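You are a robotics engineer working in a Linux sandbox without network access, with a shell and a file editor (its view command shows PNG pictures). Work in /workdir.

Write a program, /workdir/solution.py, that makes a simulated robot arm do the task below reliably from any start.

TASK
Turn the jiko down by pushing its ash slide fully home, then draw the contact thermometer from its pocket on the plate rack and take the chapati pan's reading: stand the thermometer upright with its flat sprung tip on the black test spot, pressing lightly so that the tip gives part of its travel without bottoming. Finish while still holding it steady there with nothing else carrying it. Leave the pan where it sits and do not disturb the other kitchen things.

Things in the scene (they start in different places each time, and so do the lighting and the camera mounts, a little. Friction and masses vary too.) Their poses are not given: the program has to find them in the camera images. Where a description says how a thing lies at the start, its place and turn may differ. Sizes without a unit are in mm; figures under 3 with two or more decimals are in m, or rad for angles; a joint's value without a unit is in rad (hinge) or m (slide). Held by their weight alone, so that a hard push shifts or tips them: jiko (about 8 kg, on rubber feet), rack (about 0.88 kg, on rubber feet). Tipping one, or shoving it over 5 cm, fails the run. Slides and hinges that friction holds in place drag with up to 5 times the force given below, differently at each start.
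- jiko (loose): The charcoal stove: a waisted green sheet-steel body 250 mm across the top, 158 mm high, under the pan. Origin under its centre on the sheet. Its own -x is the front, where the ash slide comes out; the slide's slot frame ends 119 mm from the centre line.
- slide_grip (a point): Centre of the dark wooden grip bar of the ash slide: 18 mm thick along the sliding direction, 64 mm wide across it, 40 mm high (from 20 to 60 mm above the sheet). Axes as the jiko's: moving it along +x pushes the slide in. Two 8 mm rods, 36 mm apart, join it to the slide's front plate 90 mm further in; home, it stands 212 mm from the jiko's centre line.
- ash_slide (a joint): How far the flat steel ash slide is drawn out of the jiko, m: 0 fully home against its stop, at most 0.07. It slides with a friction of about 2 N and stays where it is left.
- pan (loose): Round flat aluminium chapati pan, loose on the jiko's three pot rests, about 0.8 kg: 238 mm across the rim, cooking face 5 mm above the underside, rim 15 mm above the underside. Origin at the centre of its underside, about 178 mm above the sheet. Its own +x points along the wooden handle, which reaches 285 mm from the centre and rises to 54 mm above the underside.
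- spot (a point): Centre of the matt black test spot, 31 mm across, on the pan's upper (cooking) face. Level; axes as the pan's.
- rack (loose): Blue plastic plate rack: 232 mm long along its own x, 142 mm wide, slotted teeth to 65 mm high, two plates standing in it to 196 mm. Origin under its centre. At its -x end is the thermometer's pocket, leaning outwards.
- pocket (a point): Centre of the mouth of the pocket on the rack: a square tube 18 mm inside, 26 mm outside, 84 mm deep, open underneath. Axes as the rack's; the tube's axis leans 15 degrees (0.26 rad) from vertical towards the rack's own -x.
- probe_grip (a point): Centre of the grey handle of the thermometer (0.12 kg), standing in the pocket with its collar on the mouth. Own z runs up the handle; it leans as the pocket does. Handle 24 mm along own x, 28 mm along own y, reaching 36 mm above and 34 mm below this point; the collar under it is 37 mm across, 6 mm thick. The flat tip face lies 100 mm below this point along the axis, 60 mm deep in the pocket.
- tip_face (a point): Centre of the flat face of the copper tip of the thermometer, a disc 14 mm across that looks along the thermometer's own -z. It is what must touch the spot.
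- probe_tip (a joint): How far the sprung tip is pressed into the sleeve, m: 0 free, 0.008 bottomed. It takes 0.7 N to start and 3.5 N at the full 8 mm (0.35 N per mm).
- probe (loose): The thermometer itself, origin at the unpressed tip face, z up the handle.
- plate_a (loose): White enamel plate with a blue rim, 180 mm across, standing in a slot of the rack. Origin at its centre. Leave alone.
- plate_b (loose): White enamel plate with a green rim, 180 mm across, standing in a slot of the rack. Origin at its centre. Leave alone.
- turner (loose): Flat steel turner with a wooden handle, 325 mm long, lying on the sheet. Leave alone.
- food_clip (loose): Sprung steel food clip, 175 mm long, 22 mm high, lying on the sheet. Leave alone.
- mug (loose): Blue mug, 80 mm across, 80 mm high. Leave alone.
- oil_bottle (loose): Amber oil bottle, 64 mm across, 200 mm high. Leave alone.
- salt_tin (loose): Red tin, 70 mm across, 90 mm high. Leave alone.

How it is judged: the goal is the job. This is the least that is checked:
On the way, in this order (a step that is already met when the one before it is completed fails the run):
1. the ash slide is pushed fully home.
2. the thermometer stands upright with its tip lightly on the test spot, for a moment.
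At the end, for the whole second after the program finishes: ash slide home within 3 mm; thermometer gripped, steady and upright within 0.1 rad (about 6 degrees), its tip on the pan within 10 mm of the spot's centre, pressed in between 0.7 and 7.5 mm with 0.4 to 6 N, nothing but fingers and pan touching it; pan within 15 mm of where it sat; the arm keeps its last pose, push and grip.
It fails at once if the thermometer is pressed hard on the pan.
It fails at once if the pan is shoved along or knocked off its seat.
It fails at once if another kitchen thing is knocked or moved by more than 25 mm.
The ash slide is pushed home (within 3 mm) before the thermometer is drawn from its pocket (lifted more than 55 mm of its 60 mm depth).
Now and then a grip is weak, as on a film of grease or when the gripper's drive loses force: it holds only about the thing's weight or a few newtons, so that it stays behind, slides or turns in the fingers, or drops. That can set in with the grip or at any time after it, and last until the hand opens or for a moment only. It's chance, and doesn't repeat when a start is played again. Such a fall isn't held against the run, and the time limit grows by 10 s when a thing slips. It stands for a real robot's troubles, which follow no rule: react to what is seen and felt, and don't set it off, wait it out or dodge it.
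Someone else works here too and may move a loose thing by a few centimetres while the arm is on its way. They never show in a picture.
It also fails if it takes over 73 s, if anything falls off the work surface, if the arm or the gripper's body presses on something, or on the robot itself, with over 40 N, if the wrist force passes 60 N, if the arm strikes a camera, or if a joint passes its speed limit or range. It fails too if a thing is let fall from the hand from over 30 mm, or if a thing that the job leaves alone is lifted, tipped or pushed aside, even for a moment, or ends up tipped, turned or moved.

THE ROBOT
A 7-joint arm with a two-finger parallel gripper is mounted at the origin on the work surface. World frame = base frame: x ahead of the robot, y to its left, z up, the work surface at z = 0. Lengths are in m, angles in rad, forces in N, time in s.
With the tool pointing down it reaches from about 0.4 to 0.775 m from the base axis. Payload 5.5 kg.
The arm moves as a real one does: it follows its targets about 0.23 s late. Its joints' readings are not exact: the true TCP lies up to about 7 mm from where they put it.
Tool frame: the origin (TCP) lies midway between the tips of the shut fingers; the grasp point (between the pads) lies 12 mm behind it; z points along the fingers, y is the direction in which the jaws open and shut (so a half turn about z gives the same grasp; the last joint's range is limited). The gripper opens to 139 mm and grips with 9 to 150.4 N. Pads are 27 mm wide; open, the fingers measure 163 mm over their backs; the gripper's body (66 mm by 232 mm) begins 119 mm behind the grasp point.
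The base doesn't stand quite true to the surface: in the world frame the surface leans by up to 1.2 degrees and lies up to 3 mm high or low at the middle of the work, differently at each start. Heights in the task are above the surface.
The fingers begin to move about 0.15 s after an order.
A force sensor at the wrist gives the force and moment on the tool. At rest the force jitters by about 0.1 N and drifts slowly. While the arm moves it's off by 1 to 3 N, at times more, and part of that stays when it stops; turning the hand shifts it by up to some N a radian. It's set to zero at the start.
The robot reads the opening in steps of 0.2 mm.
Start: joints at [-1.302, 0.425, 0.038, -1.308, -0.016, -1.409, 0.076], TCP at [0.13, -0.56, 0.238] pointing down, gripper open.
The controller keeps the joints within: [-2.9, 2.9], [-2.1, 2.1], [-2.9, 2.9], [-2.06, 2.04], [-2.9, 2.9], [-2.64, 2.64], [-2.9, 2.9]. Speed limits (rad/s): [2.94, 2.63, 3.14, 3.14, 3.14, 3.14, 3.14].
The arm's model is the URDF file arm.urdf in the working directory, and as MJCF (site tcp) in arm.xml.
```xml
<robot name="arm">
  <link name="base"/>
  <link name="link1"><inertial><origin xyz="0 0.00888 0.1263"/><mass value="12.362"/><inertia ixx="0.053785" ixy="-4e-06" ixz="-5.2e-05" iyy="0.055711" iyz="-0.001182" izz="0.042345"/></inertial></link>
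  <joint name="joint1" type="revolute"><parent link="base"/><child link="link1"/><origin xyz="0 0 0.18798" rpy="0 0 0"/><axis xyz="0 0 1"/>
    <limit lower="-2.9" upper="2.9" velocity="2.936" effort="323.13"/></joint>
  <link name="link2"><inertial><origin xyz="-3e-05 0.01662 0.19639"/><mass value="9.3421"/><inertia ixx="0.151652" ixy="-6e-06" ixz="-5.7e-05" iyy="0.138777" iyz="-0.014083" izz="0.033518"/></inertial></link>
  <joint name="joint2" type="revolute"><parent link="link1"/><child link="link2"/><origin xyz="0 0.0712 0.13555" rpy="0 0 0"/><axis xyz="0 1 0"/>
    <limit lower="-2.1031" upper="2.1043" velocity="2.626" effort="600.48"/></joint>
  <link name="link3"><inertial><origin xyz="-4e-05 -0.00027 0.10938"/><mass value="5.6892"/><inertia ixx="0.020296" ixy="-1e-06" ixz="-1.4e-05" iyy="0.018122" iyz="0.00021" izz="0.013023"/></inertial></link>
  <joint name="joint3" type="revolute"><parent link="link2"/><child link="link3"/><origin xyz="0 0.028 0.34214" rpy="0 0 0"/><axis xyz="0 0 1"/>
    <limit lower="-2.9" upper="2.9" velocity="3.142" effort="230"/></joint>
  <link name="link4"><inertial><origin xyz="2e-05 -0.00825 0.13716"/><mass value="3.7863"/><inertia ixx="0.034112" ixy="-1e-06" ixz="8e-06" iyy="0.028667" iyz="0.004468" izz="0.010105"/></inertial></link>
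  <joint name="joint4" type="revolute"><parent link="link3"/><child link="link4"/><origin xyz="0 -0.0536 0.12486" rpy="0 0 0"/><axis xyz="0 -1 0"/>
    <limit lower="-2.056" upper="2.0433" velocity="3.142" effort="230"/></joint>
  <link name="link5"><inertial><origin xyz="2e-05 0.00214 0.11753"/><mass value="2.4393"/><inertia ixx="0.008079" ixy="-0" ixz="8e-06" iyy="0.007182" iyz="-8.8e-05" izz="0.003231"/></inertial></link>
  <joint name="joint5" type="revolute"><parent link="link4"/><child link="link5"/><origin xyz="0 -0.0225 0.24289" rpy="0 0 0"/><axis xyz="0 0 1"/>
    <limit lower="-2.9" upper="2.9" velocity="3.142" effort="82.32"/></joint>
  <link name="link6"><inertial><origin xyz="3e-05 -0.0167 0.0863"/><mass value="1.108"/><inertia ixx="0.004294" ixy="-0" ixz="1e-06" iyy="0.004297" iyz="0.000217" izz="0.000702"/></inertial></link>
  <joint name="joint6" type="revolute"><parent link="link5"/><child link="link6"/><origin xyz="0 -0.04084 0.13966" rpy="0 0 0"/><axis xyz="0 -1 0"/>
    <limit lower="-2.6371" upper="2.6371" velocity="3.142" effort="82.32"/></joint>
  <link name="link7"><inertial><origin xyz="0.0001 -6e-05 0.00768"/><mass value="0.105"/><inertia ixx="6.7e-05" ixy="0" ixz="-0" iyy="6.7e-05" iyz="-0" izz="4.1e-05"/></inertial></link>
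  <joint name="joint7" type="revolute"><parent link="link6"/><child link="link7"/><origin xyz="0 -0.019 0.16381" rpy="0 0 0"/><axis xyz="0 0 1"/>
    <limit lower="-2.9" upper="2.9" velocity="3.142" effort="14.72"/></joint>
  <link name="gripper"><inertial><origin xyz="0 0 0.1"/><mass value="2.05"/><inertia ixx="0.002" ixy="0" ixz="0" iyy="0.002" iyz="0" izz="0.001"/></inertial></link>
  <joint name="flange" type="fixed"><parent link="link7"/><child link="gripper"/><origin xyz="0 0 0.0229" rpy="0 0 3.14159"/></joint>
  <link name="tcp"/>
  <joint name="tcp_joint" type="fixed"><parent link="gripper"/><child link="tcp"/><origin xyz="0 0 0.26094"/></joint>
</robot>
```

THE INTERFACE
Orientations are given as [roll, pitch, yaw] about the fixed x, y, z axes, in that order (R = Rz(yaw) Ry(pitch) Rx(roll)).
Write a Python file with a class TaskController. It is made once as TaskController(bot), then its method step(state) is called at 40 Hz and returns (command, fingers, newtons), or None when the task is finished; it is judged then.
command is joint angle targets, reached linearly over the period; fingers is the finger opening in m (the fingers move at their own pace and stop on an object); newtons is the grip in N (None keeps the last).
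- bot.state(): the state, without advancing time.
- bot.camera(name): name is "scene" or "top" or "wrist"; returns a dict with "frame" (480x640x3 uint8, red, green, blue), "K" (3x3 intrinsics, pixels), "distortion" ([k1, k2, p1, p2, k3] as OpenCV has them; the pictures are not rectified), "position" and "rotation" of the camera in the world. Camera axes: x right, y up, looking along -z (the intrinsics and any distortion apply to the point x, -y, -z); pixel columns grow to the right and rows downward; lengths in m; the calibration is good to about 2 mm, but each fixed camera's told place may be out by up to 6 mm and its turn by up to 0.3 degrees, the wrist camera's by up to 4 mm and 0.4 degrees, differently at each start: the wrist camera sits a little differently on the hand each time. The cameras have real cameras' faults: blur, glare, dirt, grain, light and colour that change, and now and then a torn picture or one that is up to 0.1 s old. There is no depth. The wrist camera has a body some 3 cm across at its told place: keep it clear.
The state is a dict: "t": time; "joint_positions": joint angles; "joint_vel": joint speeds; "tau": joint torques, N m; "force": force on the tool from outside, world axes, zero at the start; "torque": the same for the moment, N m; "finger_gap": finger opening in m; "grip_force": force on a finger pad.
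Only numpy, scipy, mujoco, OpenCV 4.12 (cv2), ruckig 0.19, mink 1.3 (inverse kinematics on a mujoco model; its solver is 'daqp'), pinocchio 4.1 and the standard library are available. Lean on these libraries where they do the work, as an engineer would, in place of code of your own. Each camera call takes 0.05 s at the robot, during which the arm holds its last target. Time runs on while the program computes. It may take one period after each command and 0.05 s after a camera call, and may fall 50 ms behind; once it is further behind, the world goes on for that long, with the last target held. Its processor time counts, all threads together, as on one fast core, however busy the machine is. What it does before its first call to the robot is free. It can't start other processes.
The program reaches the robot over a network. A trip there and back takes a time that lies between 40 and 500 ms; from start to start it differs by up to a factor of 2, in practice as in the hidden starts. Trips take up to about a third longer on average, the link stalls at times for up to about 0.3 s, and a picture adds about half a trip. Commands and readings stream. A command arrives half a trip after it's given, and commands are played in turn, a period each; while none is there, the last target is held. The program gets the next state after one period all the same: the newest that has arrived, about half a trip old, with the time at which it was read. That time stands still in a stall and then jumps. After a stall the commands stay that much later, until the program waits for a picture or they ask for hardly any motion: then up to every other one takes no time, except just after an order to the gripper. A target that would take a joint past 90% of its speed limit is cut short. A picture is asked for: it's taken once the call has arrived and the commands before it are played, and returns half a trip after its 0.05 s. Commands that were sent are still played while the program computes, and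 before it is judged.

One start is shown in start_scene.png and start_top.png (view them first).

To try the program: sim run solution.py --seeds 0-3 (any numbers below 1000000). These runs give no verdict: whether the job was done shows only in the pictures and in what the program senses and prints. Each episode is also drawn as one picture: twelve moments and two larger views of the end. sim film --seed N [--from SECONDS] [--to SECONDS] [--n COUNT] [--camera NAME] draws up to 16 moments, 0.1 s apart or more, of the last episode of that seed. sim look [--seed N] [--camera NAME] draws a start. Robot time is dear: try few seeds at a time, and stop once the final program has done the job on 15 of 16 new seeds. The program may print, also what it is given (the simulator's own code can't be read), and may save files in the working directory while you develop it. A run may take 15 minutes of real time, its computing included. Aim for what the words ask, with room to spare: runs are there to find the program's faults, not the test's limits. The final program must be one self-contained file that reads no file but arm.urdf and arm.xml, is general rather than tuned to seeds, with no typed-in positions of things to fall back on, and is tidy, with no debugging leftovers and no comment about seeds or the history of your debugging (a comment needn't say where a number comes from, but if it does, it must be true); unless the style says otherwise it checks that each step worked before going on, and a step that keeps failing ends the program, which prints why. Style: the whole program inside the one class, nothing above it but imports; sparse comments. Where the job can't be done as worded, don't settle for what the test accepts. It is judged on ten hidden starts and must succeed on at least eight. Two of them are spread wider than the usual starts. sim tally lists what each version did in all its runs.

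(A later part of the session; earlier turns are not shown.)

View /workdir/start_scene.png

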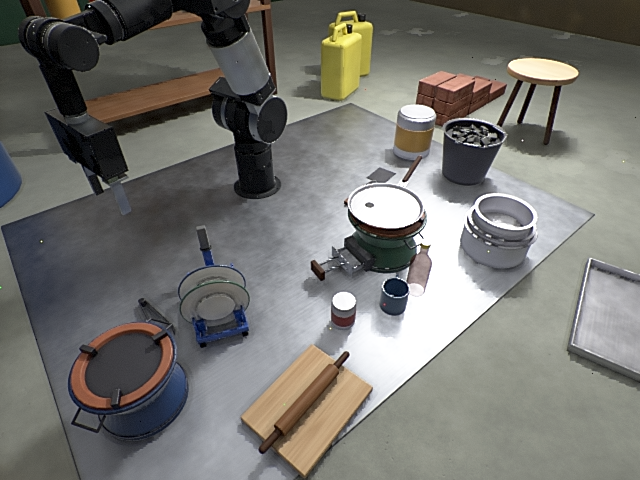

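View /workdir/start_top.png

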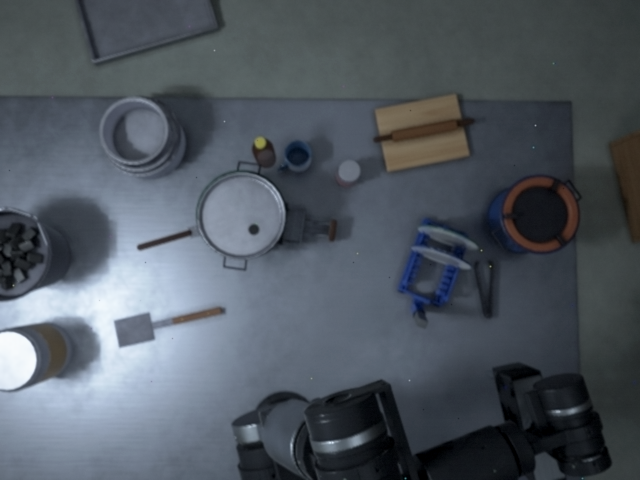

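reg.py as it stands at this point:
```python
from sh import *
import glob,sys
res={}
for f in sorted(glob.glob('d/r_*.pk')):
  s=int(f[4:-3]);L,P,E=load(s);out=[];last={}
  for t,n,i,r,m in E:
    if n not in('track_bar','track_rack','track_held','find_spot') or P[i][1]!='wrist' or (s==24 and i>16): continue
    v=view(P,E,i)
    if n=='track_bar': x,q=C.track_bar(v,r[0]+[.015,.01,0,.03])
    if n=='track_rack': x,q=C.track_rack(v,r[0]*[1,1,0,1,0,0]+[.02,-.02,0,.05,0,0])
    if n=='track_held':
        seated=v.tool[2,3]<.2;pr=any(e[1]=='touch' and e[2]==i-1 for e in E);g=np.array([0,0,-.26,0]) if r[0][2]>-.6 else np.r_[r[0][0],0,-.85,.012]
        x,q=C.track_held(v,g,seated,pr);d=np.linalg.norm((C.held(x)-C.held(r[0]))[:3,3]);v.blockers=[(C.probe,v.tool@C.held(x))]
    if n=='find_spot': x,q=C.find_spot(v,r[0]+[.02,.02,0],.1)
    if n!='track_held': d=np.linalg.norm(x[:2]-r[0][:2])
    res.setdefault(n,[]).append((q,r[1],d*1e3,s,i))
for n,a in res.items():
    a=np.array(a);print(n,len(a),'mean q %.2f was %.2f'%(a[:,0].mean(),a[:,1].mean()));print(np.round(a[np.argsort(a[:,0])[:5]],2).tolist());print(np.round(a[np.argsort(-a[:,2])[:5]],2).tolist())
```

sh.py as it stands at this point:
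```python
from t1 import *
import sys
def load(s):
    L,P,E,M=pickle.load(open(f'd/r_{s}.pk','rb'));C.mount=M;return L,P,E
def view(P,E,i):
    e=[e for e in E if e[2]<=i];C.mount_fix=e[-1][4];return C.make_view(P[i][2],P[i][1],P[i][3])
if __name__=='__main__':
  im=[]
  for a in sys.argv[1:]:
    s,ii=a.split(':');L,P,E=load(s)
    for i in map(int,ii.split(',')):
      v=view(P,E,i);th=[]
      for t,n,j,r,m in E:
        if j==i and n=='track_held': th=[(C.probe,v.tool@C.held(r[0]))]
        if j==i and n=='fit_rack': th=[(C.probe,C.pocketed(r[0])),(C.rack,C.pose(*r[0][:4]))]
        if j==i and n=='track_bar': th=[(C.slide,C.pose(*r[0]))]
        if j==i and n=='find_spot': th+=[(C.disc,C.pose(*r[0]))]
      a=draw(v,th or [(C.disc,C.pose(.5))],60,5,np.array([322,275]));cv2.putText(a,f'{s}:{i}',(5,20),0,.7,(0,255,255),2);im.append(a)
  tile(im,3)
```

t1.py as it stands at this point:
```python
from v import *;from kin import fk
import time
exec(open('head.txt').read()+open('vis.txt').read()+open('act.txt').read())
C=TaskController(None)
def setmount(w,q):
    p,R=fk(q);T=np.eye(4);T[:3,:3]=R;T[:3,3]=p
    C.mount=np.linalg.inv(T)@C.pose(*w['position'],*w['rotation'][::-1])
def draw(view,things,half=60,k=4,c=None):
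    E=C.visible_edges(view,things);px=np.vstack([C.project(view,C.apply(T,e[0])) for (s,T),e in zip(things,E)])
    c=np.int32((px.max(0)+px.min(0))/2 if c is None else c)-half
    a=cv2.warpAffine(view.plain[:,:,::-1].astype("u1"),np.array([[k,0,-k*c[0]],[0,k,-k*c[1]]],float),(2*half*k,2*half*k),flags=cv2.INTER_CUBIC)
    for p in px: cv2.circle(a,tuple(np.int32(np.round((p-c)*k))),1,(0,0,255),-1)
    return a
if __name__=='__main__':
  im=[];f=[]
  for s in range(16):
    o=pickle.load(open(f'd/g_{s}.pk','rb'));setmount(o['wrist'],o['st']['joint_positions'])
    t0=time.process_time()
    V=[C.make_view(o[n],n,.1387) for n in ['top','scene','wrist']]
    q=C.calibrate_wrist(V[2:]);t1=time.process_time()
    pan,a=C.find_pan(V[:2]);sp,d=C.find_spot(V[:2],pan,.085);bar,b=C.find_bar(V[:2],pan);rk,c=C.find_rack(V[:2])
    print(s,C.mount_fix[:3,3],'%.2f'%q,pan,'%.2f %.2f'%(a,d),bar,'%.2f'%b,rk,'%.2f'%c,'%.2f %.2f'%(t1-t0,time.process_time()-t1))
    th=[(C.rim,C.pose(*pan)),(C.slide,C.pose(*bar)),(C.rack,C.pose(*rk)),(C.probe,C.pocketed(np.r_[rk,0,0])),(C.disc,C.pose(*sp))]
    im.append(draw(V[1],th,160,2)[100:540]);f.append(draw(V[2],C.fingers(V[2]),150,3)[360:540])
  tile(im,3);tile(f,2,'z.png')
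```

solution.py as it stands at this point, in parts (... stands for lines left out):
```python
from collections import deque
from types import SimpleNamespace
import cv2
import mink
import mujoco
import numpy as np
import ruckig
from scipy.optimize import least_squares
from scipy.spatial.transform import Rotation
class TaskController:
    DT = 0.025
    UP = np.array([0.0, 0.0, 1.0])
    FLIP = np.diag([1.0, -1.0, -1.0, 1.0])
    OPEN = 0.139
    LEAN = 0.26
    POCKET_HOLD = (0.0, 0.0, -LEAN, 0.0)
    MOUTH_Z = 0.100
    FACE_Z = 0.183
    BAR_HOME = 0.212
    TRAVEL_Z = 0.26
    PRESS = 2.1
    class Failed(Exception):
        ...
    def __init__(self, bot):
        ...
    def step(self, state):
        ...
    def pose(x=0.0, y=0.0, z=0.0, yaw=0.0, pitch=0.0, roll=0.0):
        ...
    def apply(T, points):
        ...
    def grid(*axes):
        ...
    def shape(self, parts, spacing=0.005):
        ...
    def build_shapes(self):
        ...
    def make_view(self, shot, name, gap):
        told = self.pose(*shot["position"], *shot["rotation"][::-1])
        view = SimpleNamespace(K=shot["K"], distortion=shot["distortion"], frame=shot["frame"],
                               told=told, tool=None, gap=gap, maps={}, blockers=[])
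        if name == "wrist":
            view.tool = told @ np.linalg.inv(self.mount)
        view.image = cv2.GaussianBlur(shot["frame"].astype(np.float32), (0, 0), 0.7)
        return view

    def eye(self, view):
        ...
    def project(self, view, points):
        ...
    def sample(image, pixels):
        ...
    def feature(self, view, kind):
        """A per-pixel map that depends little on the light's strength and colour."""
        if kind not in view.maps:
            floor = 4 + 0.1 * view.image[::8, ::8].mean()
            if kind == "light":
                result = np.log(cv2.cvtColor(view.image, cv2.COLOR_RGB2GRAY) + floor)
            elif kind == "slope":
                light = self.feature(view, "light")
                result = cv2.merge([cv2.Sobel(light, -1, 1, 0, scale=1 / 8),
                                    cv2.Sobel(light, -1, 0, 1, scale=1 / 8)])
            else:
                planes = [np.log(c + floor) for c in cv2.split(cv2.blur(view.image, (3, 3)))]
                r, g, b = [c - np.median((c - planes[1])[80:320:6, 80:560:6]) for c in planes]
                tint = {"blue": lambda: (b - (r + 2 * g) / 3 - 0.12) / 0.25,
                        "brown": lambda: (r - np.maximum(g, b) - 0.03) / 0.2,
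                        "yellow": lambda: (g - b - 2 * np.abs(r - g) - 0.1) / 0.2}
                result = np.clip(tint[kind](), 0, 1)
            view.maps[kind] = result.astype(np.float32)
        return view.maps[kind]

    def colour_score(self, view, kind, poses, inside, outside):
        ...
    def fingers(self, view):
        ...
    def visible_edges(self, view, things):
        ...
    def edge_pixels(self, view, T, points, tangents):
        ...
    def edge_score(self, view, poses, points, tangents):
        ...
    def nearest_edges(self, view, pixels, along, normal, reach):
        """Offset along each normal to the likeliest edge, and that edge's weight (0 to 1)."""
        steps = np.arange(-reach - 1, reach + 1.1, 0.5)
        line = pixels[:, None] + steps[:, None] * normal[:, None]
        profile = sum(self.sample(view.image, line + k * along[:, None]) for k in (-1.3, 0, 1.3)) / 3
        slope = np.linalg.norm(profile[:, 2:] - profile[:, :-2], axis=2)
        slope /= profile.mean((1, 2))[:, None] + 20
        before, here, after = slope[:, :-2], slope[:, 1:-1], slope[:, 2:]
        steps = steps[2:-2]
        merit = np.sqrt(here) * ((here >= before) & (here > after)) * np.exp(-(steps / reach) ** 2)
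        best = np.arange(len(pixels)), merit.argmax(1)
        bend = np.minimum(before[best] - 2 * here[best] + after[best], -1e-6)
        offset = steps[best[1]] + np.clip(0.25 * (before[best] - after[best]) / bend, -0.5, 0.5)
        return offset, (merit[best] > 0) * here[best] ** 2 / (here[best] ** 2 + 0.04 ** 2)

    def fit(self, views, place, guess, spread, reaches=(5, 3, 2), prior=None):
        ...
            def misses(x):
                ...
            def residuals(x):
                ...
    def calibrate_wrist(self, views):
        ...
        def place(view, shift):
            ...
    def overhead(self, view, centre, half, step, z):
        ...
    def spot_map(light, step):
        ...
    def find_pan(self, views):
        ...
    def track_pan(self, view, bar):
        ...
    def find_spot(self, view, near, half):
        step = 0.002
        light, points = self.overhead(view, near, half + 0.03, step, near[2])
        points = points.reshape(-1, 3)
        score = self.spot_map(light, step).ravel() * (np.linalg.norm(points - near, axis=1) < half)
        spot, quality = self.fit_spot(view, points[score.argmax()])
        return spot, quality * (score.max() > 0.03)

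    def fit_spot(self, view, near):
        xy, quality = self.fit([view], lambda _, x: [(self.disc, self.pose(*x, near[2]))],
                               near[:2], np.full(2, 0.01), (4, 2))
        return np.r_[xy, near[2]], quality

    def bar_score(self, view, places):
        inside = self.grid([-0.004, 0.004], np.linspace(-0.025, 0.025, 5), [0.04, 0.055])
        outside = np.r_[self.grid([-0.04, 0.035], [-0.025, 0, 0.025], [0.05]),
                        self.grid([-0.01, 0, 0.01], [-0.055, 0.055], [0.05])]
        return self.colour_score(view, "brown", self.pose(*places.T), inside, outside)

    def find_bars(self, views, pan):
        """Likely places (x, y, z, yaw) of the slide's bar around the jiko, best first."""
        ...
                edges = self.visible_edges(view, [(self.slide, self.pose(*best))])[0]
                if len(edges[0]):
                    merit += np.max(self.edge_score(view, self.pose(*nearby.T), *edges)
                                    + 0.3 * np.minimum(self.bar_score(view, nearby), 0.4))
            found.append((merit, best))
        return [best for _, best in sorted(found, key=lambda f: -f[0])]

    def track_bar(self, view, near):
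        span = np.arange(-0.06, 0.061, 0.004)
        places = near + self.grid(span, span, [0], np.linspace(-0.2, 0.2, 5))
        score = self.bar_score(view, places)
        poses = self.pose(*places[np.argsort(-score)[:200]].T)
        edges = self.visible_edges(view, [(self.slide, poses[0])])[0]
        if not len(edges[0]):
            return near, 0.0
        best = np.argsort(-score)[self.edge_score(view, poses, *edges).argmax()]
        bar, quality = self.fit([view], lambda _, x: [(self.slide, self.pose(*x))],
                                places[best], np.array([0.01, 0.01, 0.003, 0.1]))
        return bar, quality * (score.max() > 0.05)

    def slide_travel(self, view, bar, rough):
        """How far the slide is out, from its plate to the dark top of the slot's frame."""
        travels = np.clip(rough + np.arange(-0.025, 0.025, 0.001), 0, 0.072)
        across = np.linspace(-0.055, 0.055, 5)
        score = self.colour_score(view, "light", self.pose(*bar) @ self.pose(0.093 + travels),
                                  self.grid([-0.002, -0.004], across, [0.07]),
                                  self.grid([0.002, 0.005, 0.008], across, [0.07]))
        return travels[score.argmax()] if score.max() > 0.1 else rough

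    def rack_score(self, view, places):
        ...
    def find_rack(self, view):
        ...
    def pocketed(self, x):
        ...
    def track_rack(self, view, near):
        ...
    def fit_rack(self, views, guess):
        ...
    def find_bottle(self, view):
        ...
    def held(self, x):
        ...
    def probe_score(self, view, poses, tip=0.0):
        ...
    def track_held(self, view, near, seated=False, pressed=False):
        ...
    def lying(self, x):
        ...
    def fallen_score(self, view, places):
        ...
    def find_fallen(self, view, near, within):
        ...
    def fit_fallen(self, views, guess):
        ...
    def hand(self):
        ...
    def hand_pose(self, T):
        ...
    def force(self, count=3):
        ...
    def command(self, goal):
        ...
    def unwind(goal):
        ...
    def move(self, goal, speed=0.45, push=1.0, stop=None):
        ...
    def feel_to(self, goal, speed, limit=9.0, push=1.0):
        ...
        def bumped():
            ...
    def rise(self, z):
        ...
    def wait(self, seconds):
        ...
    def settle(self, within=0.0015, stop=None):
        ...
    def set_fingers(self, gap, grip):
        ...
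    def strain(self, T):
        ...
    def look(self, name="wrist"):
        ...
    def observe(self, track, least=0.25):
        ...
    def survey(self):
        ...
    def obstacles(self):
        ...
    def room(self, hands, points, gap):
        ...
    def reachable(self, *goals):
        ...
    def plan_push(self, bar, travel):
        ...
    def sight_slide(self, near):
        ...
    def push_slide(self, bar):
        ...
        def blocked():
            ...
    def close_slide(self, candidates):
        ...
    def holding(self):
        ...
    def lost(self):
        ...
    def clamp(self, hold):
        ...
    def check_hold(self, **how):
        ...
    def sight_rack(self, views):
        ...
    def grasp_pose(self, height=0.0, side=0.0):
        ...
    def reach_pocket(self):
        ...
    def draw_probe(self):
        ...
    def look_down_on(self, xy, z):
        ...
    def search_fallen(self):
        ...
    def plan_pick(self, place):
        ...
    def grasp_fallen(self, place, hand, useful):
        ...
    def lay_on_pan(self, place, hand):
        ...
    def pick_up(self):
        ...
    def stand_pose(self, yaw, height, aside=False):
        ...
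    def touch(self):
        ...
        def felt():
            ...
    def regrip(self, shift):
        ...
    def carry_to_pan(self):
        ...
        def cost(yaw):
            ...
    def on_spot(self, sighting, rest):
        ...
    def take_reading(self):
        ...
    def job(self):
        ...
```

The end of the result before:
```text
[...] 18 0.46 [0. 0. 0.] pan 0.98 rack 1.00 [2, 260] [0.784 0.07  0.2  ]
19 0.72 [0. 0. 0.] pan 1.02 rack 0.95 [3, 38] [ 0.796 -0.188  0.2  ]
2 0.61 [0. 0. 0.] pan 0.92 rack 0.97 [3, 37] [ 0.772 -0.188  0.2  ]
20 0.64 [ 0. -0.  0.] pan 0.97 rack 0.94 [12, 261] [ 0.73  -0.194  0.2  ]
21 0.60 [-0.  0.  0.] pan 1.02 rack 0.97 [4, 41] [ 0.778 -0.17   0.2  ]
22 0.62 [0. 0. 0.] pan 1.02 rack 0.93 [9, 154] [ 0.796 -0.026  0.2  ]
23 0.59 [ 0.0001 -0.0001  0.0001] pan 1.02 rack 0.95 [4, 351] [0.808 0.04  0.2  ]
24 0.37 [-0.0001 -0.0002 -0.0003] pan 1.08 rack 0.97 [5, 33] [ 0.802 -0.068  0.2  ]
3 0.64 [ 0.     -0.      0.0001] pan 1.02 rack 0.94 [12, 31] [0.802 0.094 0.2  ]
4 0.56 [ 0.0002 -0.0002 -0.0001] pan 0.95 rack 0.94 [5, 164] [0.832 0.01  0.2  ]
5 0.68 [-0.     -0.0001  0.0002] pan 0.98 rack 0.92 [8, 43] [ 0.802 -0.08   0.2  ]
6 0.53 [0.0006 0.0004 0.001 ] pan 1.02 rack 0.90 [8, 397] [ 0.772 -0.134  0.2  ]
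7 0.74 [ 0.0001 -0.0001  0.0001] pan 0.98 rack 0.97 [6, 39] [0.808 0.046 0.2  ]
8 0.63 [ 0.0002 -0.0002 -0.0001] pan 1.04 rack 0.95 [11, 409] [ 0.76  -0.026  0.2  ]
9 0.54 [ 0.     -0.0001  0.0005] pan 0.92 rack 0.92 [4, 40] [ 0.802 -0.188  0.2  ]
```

```bash
cd /workdir; python3 - <<'E'
s=open('vis.txt').read()
s=s.replace('''        view.plain = cv2.GaussianBlur(shot["frame"].astype(np.float32), (0, 0), 0.7)
        # Stretched highlights keep edges usable in washed-out pictures.
        view.image = view.plain + 4 * np.maximum(view.plain - 200, 0)
''','''        view.image = cv2.GaussianBlur(shot["frame"].astype(np.float32), (0, 0), 0.7)
''').replace("view.plain","view.image")
s=s.replace('''                result = np.log(cv2.cvtColor(view.image, cv2.COLOR_RGB2GRAY) + floor)
''','''                grey = cv2.cvtColor(view.image, cv2.COLOR_RGB2GRAY)
                result = np.log(grey + floor + 3 * np.maximum(grey - 205, 0))
''')
s=s.replace('''        slope /= profile.mean((1, 2))[:, None] + 20
''','''        level = profile.mean((1, 2))[:, None]
        slope /= np.minimum(level, 2 * (265 - level)) + 20  # contrast fades towards black and white
''')
open('vis.txt','w').write(s)
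E
sed -i 's/view.plain/view.image/' t1.py; python3 reg.py
```

```text
track_bar 87 mean q 0.52 was 0.55
[[0.32, 0.54, 2.11, 8.0, 5.0], [0.35, 0.46, 3.24, 19.0, 5.0], [0.36, 0.51, 2.95, 24.0, 6.0], [0.37, 0.45, 6.21, 13.0, 5.0], [0.37, 0.52, 2.35, 11.0, 5.0]]
[[0.67, 0.49, 8.5, 4.0, 13.0], [0.44, 0.54, 8.14, 4.0, 9.0], [0.45, 0.59, 7.88, 4.0, 12.0], [0.37, 0.45, 6.21, 13.0, 5.0], [0.52, 0.52, 6.1, 13.0, 4.0]]
track_rack 82 mean q 0.73 was 0.73
[[0.59, 0.62, 0.81, 9.0, 9.0], [0.61, 0.65, 0.38, 2.0, 6.0], [0.61, 0.63, 0.1, 9.0, 8.0], [0.61, 0.61, 0.63, 5.0, 6.0], [0.62, 0.63, 0.78, 2.0, 7.0]]
[[0.69, 0.43, 8.1, 6.0, 6.0], [0.74, 0.73, 2.08, 3.0, 8.0], [0.76, 0.71, 2.0, 4.0, 17.0], [0.66, 0.48, 1.76, 3.0, 6.0], [0.73, 0.69, 1.27, 0.0, 8.0]]
track_held 85 mean q 0.56 was 0.54
[[0.21, 0.13, 63.52, 24.0, 14.0], [0.22, 0.16, 69.05, 24.0, 12.0], [0.22, 0.14, 68.03, 24.0, 13.0], [0.24, 0.22, 35.82, 24.0, 15.0], [0.25, 0.23, 31.55, 24.0, 16.0]]
[[0.22, 0.16, 69.05, 24.0, 12.0], [0.22, 0.14, 68.03, 24.0, 13.0], [0.21, 0.13, 63.52, 24.0, 14.0], [0.24, 0.22, 35.82, 24.0, 15.0], [0.25, 0.23, 31.55, 24.0, 16.0]]
find_spot 29 mean q 0.92 was 0.90
[[0.44, 0.3, 0.27, 24.0, 11.0], [0.48, 0.39, 0.37, 24.0, 16.0], [0.59, 0.57, 2.19, 0.0, 11.0], [0.79, 0.65, 1.43, 11.0, 11.0], [0.83, 0.7, 1.28, 4.0, 19.0]]
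[[0.59, 0.57, 2.19, 0.0, 11.0], [0.79, 0.65, 1.43, 11.0, 11.0], [0.83, 0.7, 1.28, 4.0, 19.0], [0.94, 0.96, 0.97, 12.0, 10.0], [0.48, 0.39, 0.37, 24.0, 16.0]]
```

```bash
cd /workdir; python3 - <<'E'
s=open('vis.txt').read()
a=s.index("    def fit_spot");b=s.index("    def bar_score")
s=s[:a]+'''    def fit_spot(self, view, near):
        """The spot's centre at the given height; its size is left free because glare shrinks it."""
        x, quality = self.fit(
            [view], lambda _, x: [(self.disc, self.pose(*x[:2], near[2]) @ np.diag([x[2], x[2], 1, 1]))],
            [*near[:2], 1], np.array([0.01, 0.01, 0.05]), (4, 3, 2))
        return np.r_[x[:2], near[2]], quality * (0.7 < x[2] < 1.2)

'''+s[b:]
a=s.index("    def track_bar");b=s.index("    def slide_travel")
s=s[:a]+'''    def track_bar(self, view, near):
        span = np.arange(-0.06, 0.061, 0.004)
        places = near + self.grid(span, span, [0], np.linspace(-0.2, 0.2, 5))
        score = self.bar_score(view, places)
        places = places[np.argsort(-score)[:200]]
        edges = self.visible_edges(view, [(self.slide, self.pose(*places[0]))])[0]
        if not len(edges[0]) or score.max() < 0.05:
            return near, 0.0
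        best = places[self.edge_score(view, self.pose(*places.T), *edges).argmax()]
        span = np.linspace(-0.006, 0.006, 9)
        places = best + self.grid(span, span, [0], np.linspace(-0.075, 0.075, 7))
        best = places[self.edge_score(view, self.pose(*places.T), *edges).argmax()]
        return self.fit([view], lambda _, x: [(self.slide, self.pose(*x))],
                        best, np.array([0.01, 0.01, 0.003, 0.1]), (3, 2, 2))

'''+s[b:]
open('vis.txt','w').write(s)
E
python3 reg.py; python3 -c "
from sh import *
im=[]
for s,i in [(13,4),(13,5),(12,4),(4,13),(0,5),(24,6)]:
  L,P,E=load(s);v=view(P,E,i);r=[e[3] for e in E if e[1]=='track_bar' and e[2]==i][0];x,q=C.track_bar(v,r[0]+[.015,.01,0,.03]);im.append(draw(v,[(C.slide,C.pose(*x))],100,3))
tile(im,3)"
```

View /workdir/m.png

```text
track_bar 87 mean q 0.57 was 0.55
[[0.38, 0.4, 1.97, 2.0, 5.0], [0.41, 0.41, 0.25, 7.0, 5.0], [0.42, 0.59, 2.15, 14.0, 5.0], [0.43, 0.43, 2.58, 2.0, 4.0], [0.45, 0.54, 11.6, 4.0, 9.0]]
[[0.5, 0.59, 11.99, 4.0, 12.0], [0.45, 0.54, 11.6, 4.0, 9.0], [0.62, 0.49, 9.65, 4.0, 13.0], [0.48, 0.38, 5.83, 11.0, 6.0], [0.62, 0.57, 4.95, 14.0, 4.0]]
track_rack 82 mean q 0.73 was 0.73
[[0.59, 0.62, 0.81, 9.0, 9.0], [0.61, 0.65, 0.38, 2.0, 6.0], [0.61, 0.63, 0.1, 9.0, 8.0], [0.61, 0.61, 0.63, 5.0, 6.0], [0.62, 0.63, 0.78, 2.0, 7.0]]
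[[0.69, 0.43, 8.1, 6.0, 6.0], [0.74, 0.73, 2.08, 3.0, 8.0], [0.76, 0.71, 2.0, 4.0, 17.0], [0.66, 0.48, 1.76, 3.0, 6.0], [0.73, 0.69, 1.27, 0.0, 8.0]]
track_held 85 mean q 0.56 was 0.54
[[0.21, 0.13, 63.52, 24.0, 14.0], [0.22, 0.16, 69.05, 24.0, 12.0], [0.22, 0.14, 68.03, 24.0, 13.0], [0.24, 0.22, 35.82, 24.0, 15.0], [0.25, 0.23, 31.55, 24.0, 16.0]]
[[0.22, 0.16, 69.05, 24.0, 12.0], [0.22, 0.14, 68.03, 24.0, 13.0], [0.21, 0.13, 63.52, 24.0, 14.0], [0.24, 0.22, 35.82, 24.0, 15.0], [0.25, 0.23, 31.55, 24.0, 16.0]]
find_spot 29 mean q 0.99 was 0.90
[[0.97, 0.97, 0.03, 18.0, 10.0], [0.97, 0.93, 0.08, 6.0, 10.0], [0.98, 0.3, 1.93, 24.0, 11.0], [0.98, 0.98, 0.02, 9.0, 11.0], [0.98, 0.98, 0.05, 2.0, 12.0]]
[[0.98, 0.3, 1.93, 24.0, 11.0], [0.99, 0.39, 1.86, 24.0, 16.0], [0.99, 0.57, 1.2, 0.0, 11.0], [0.99, 0.7, 0.91, 4.0, 19.0], [0.98, 0.65, 0.78, 11.0, 11.0]]
```

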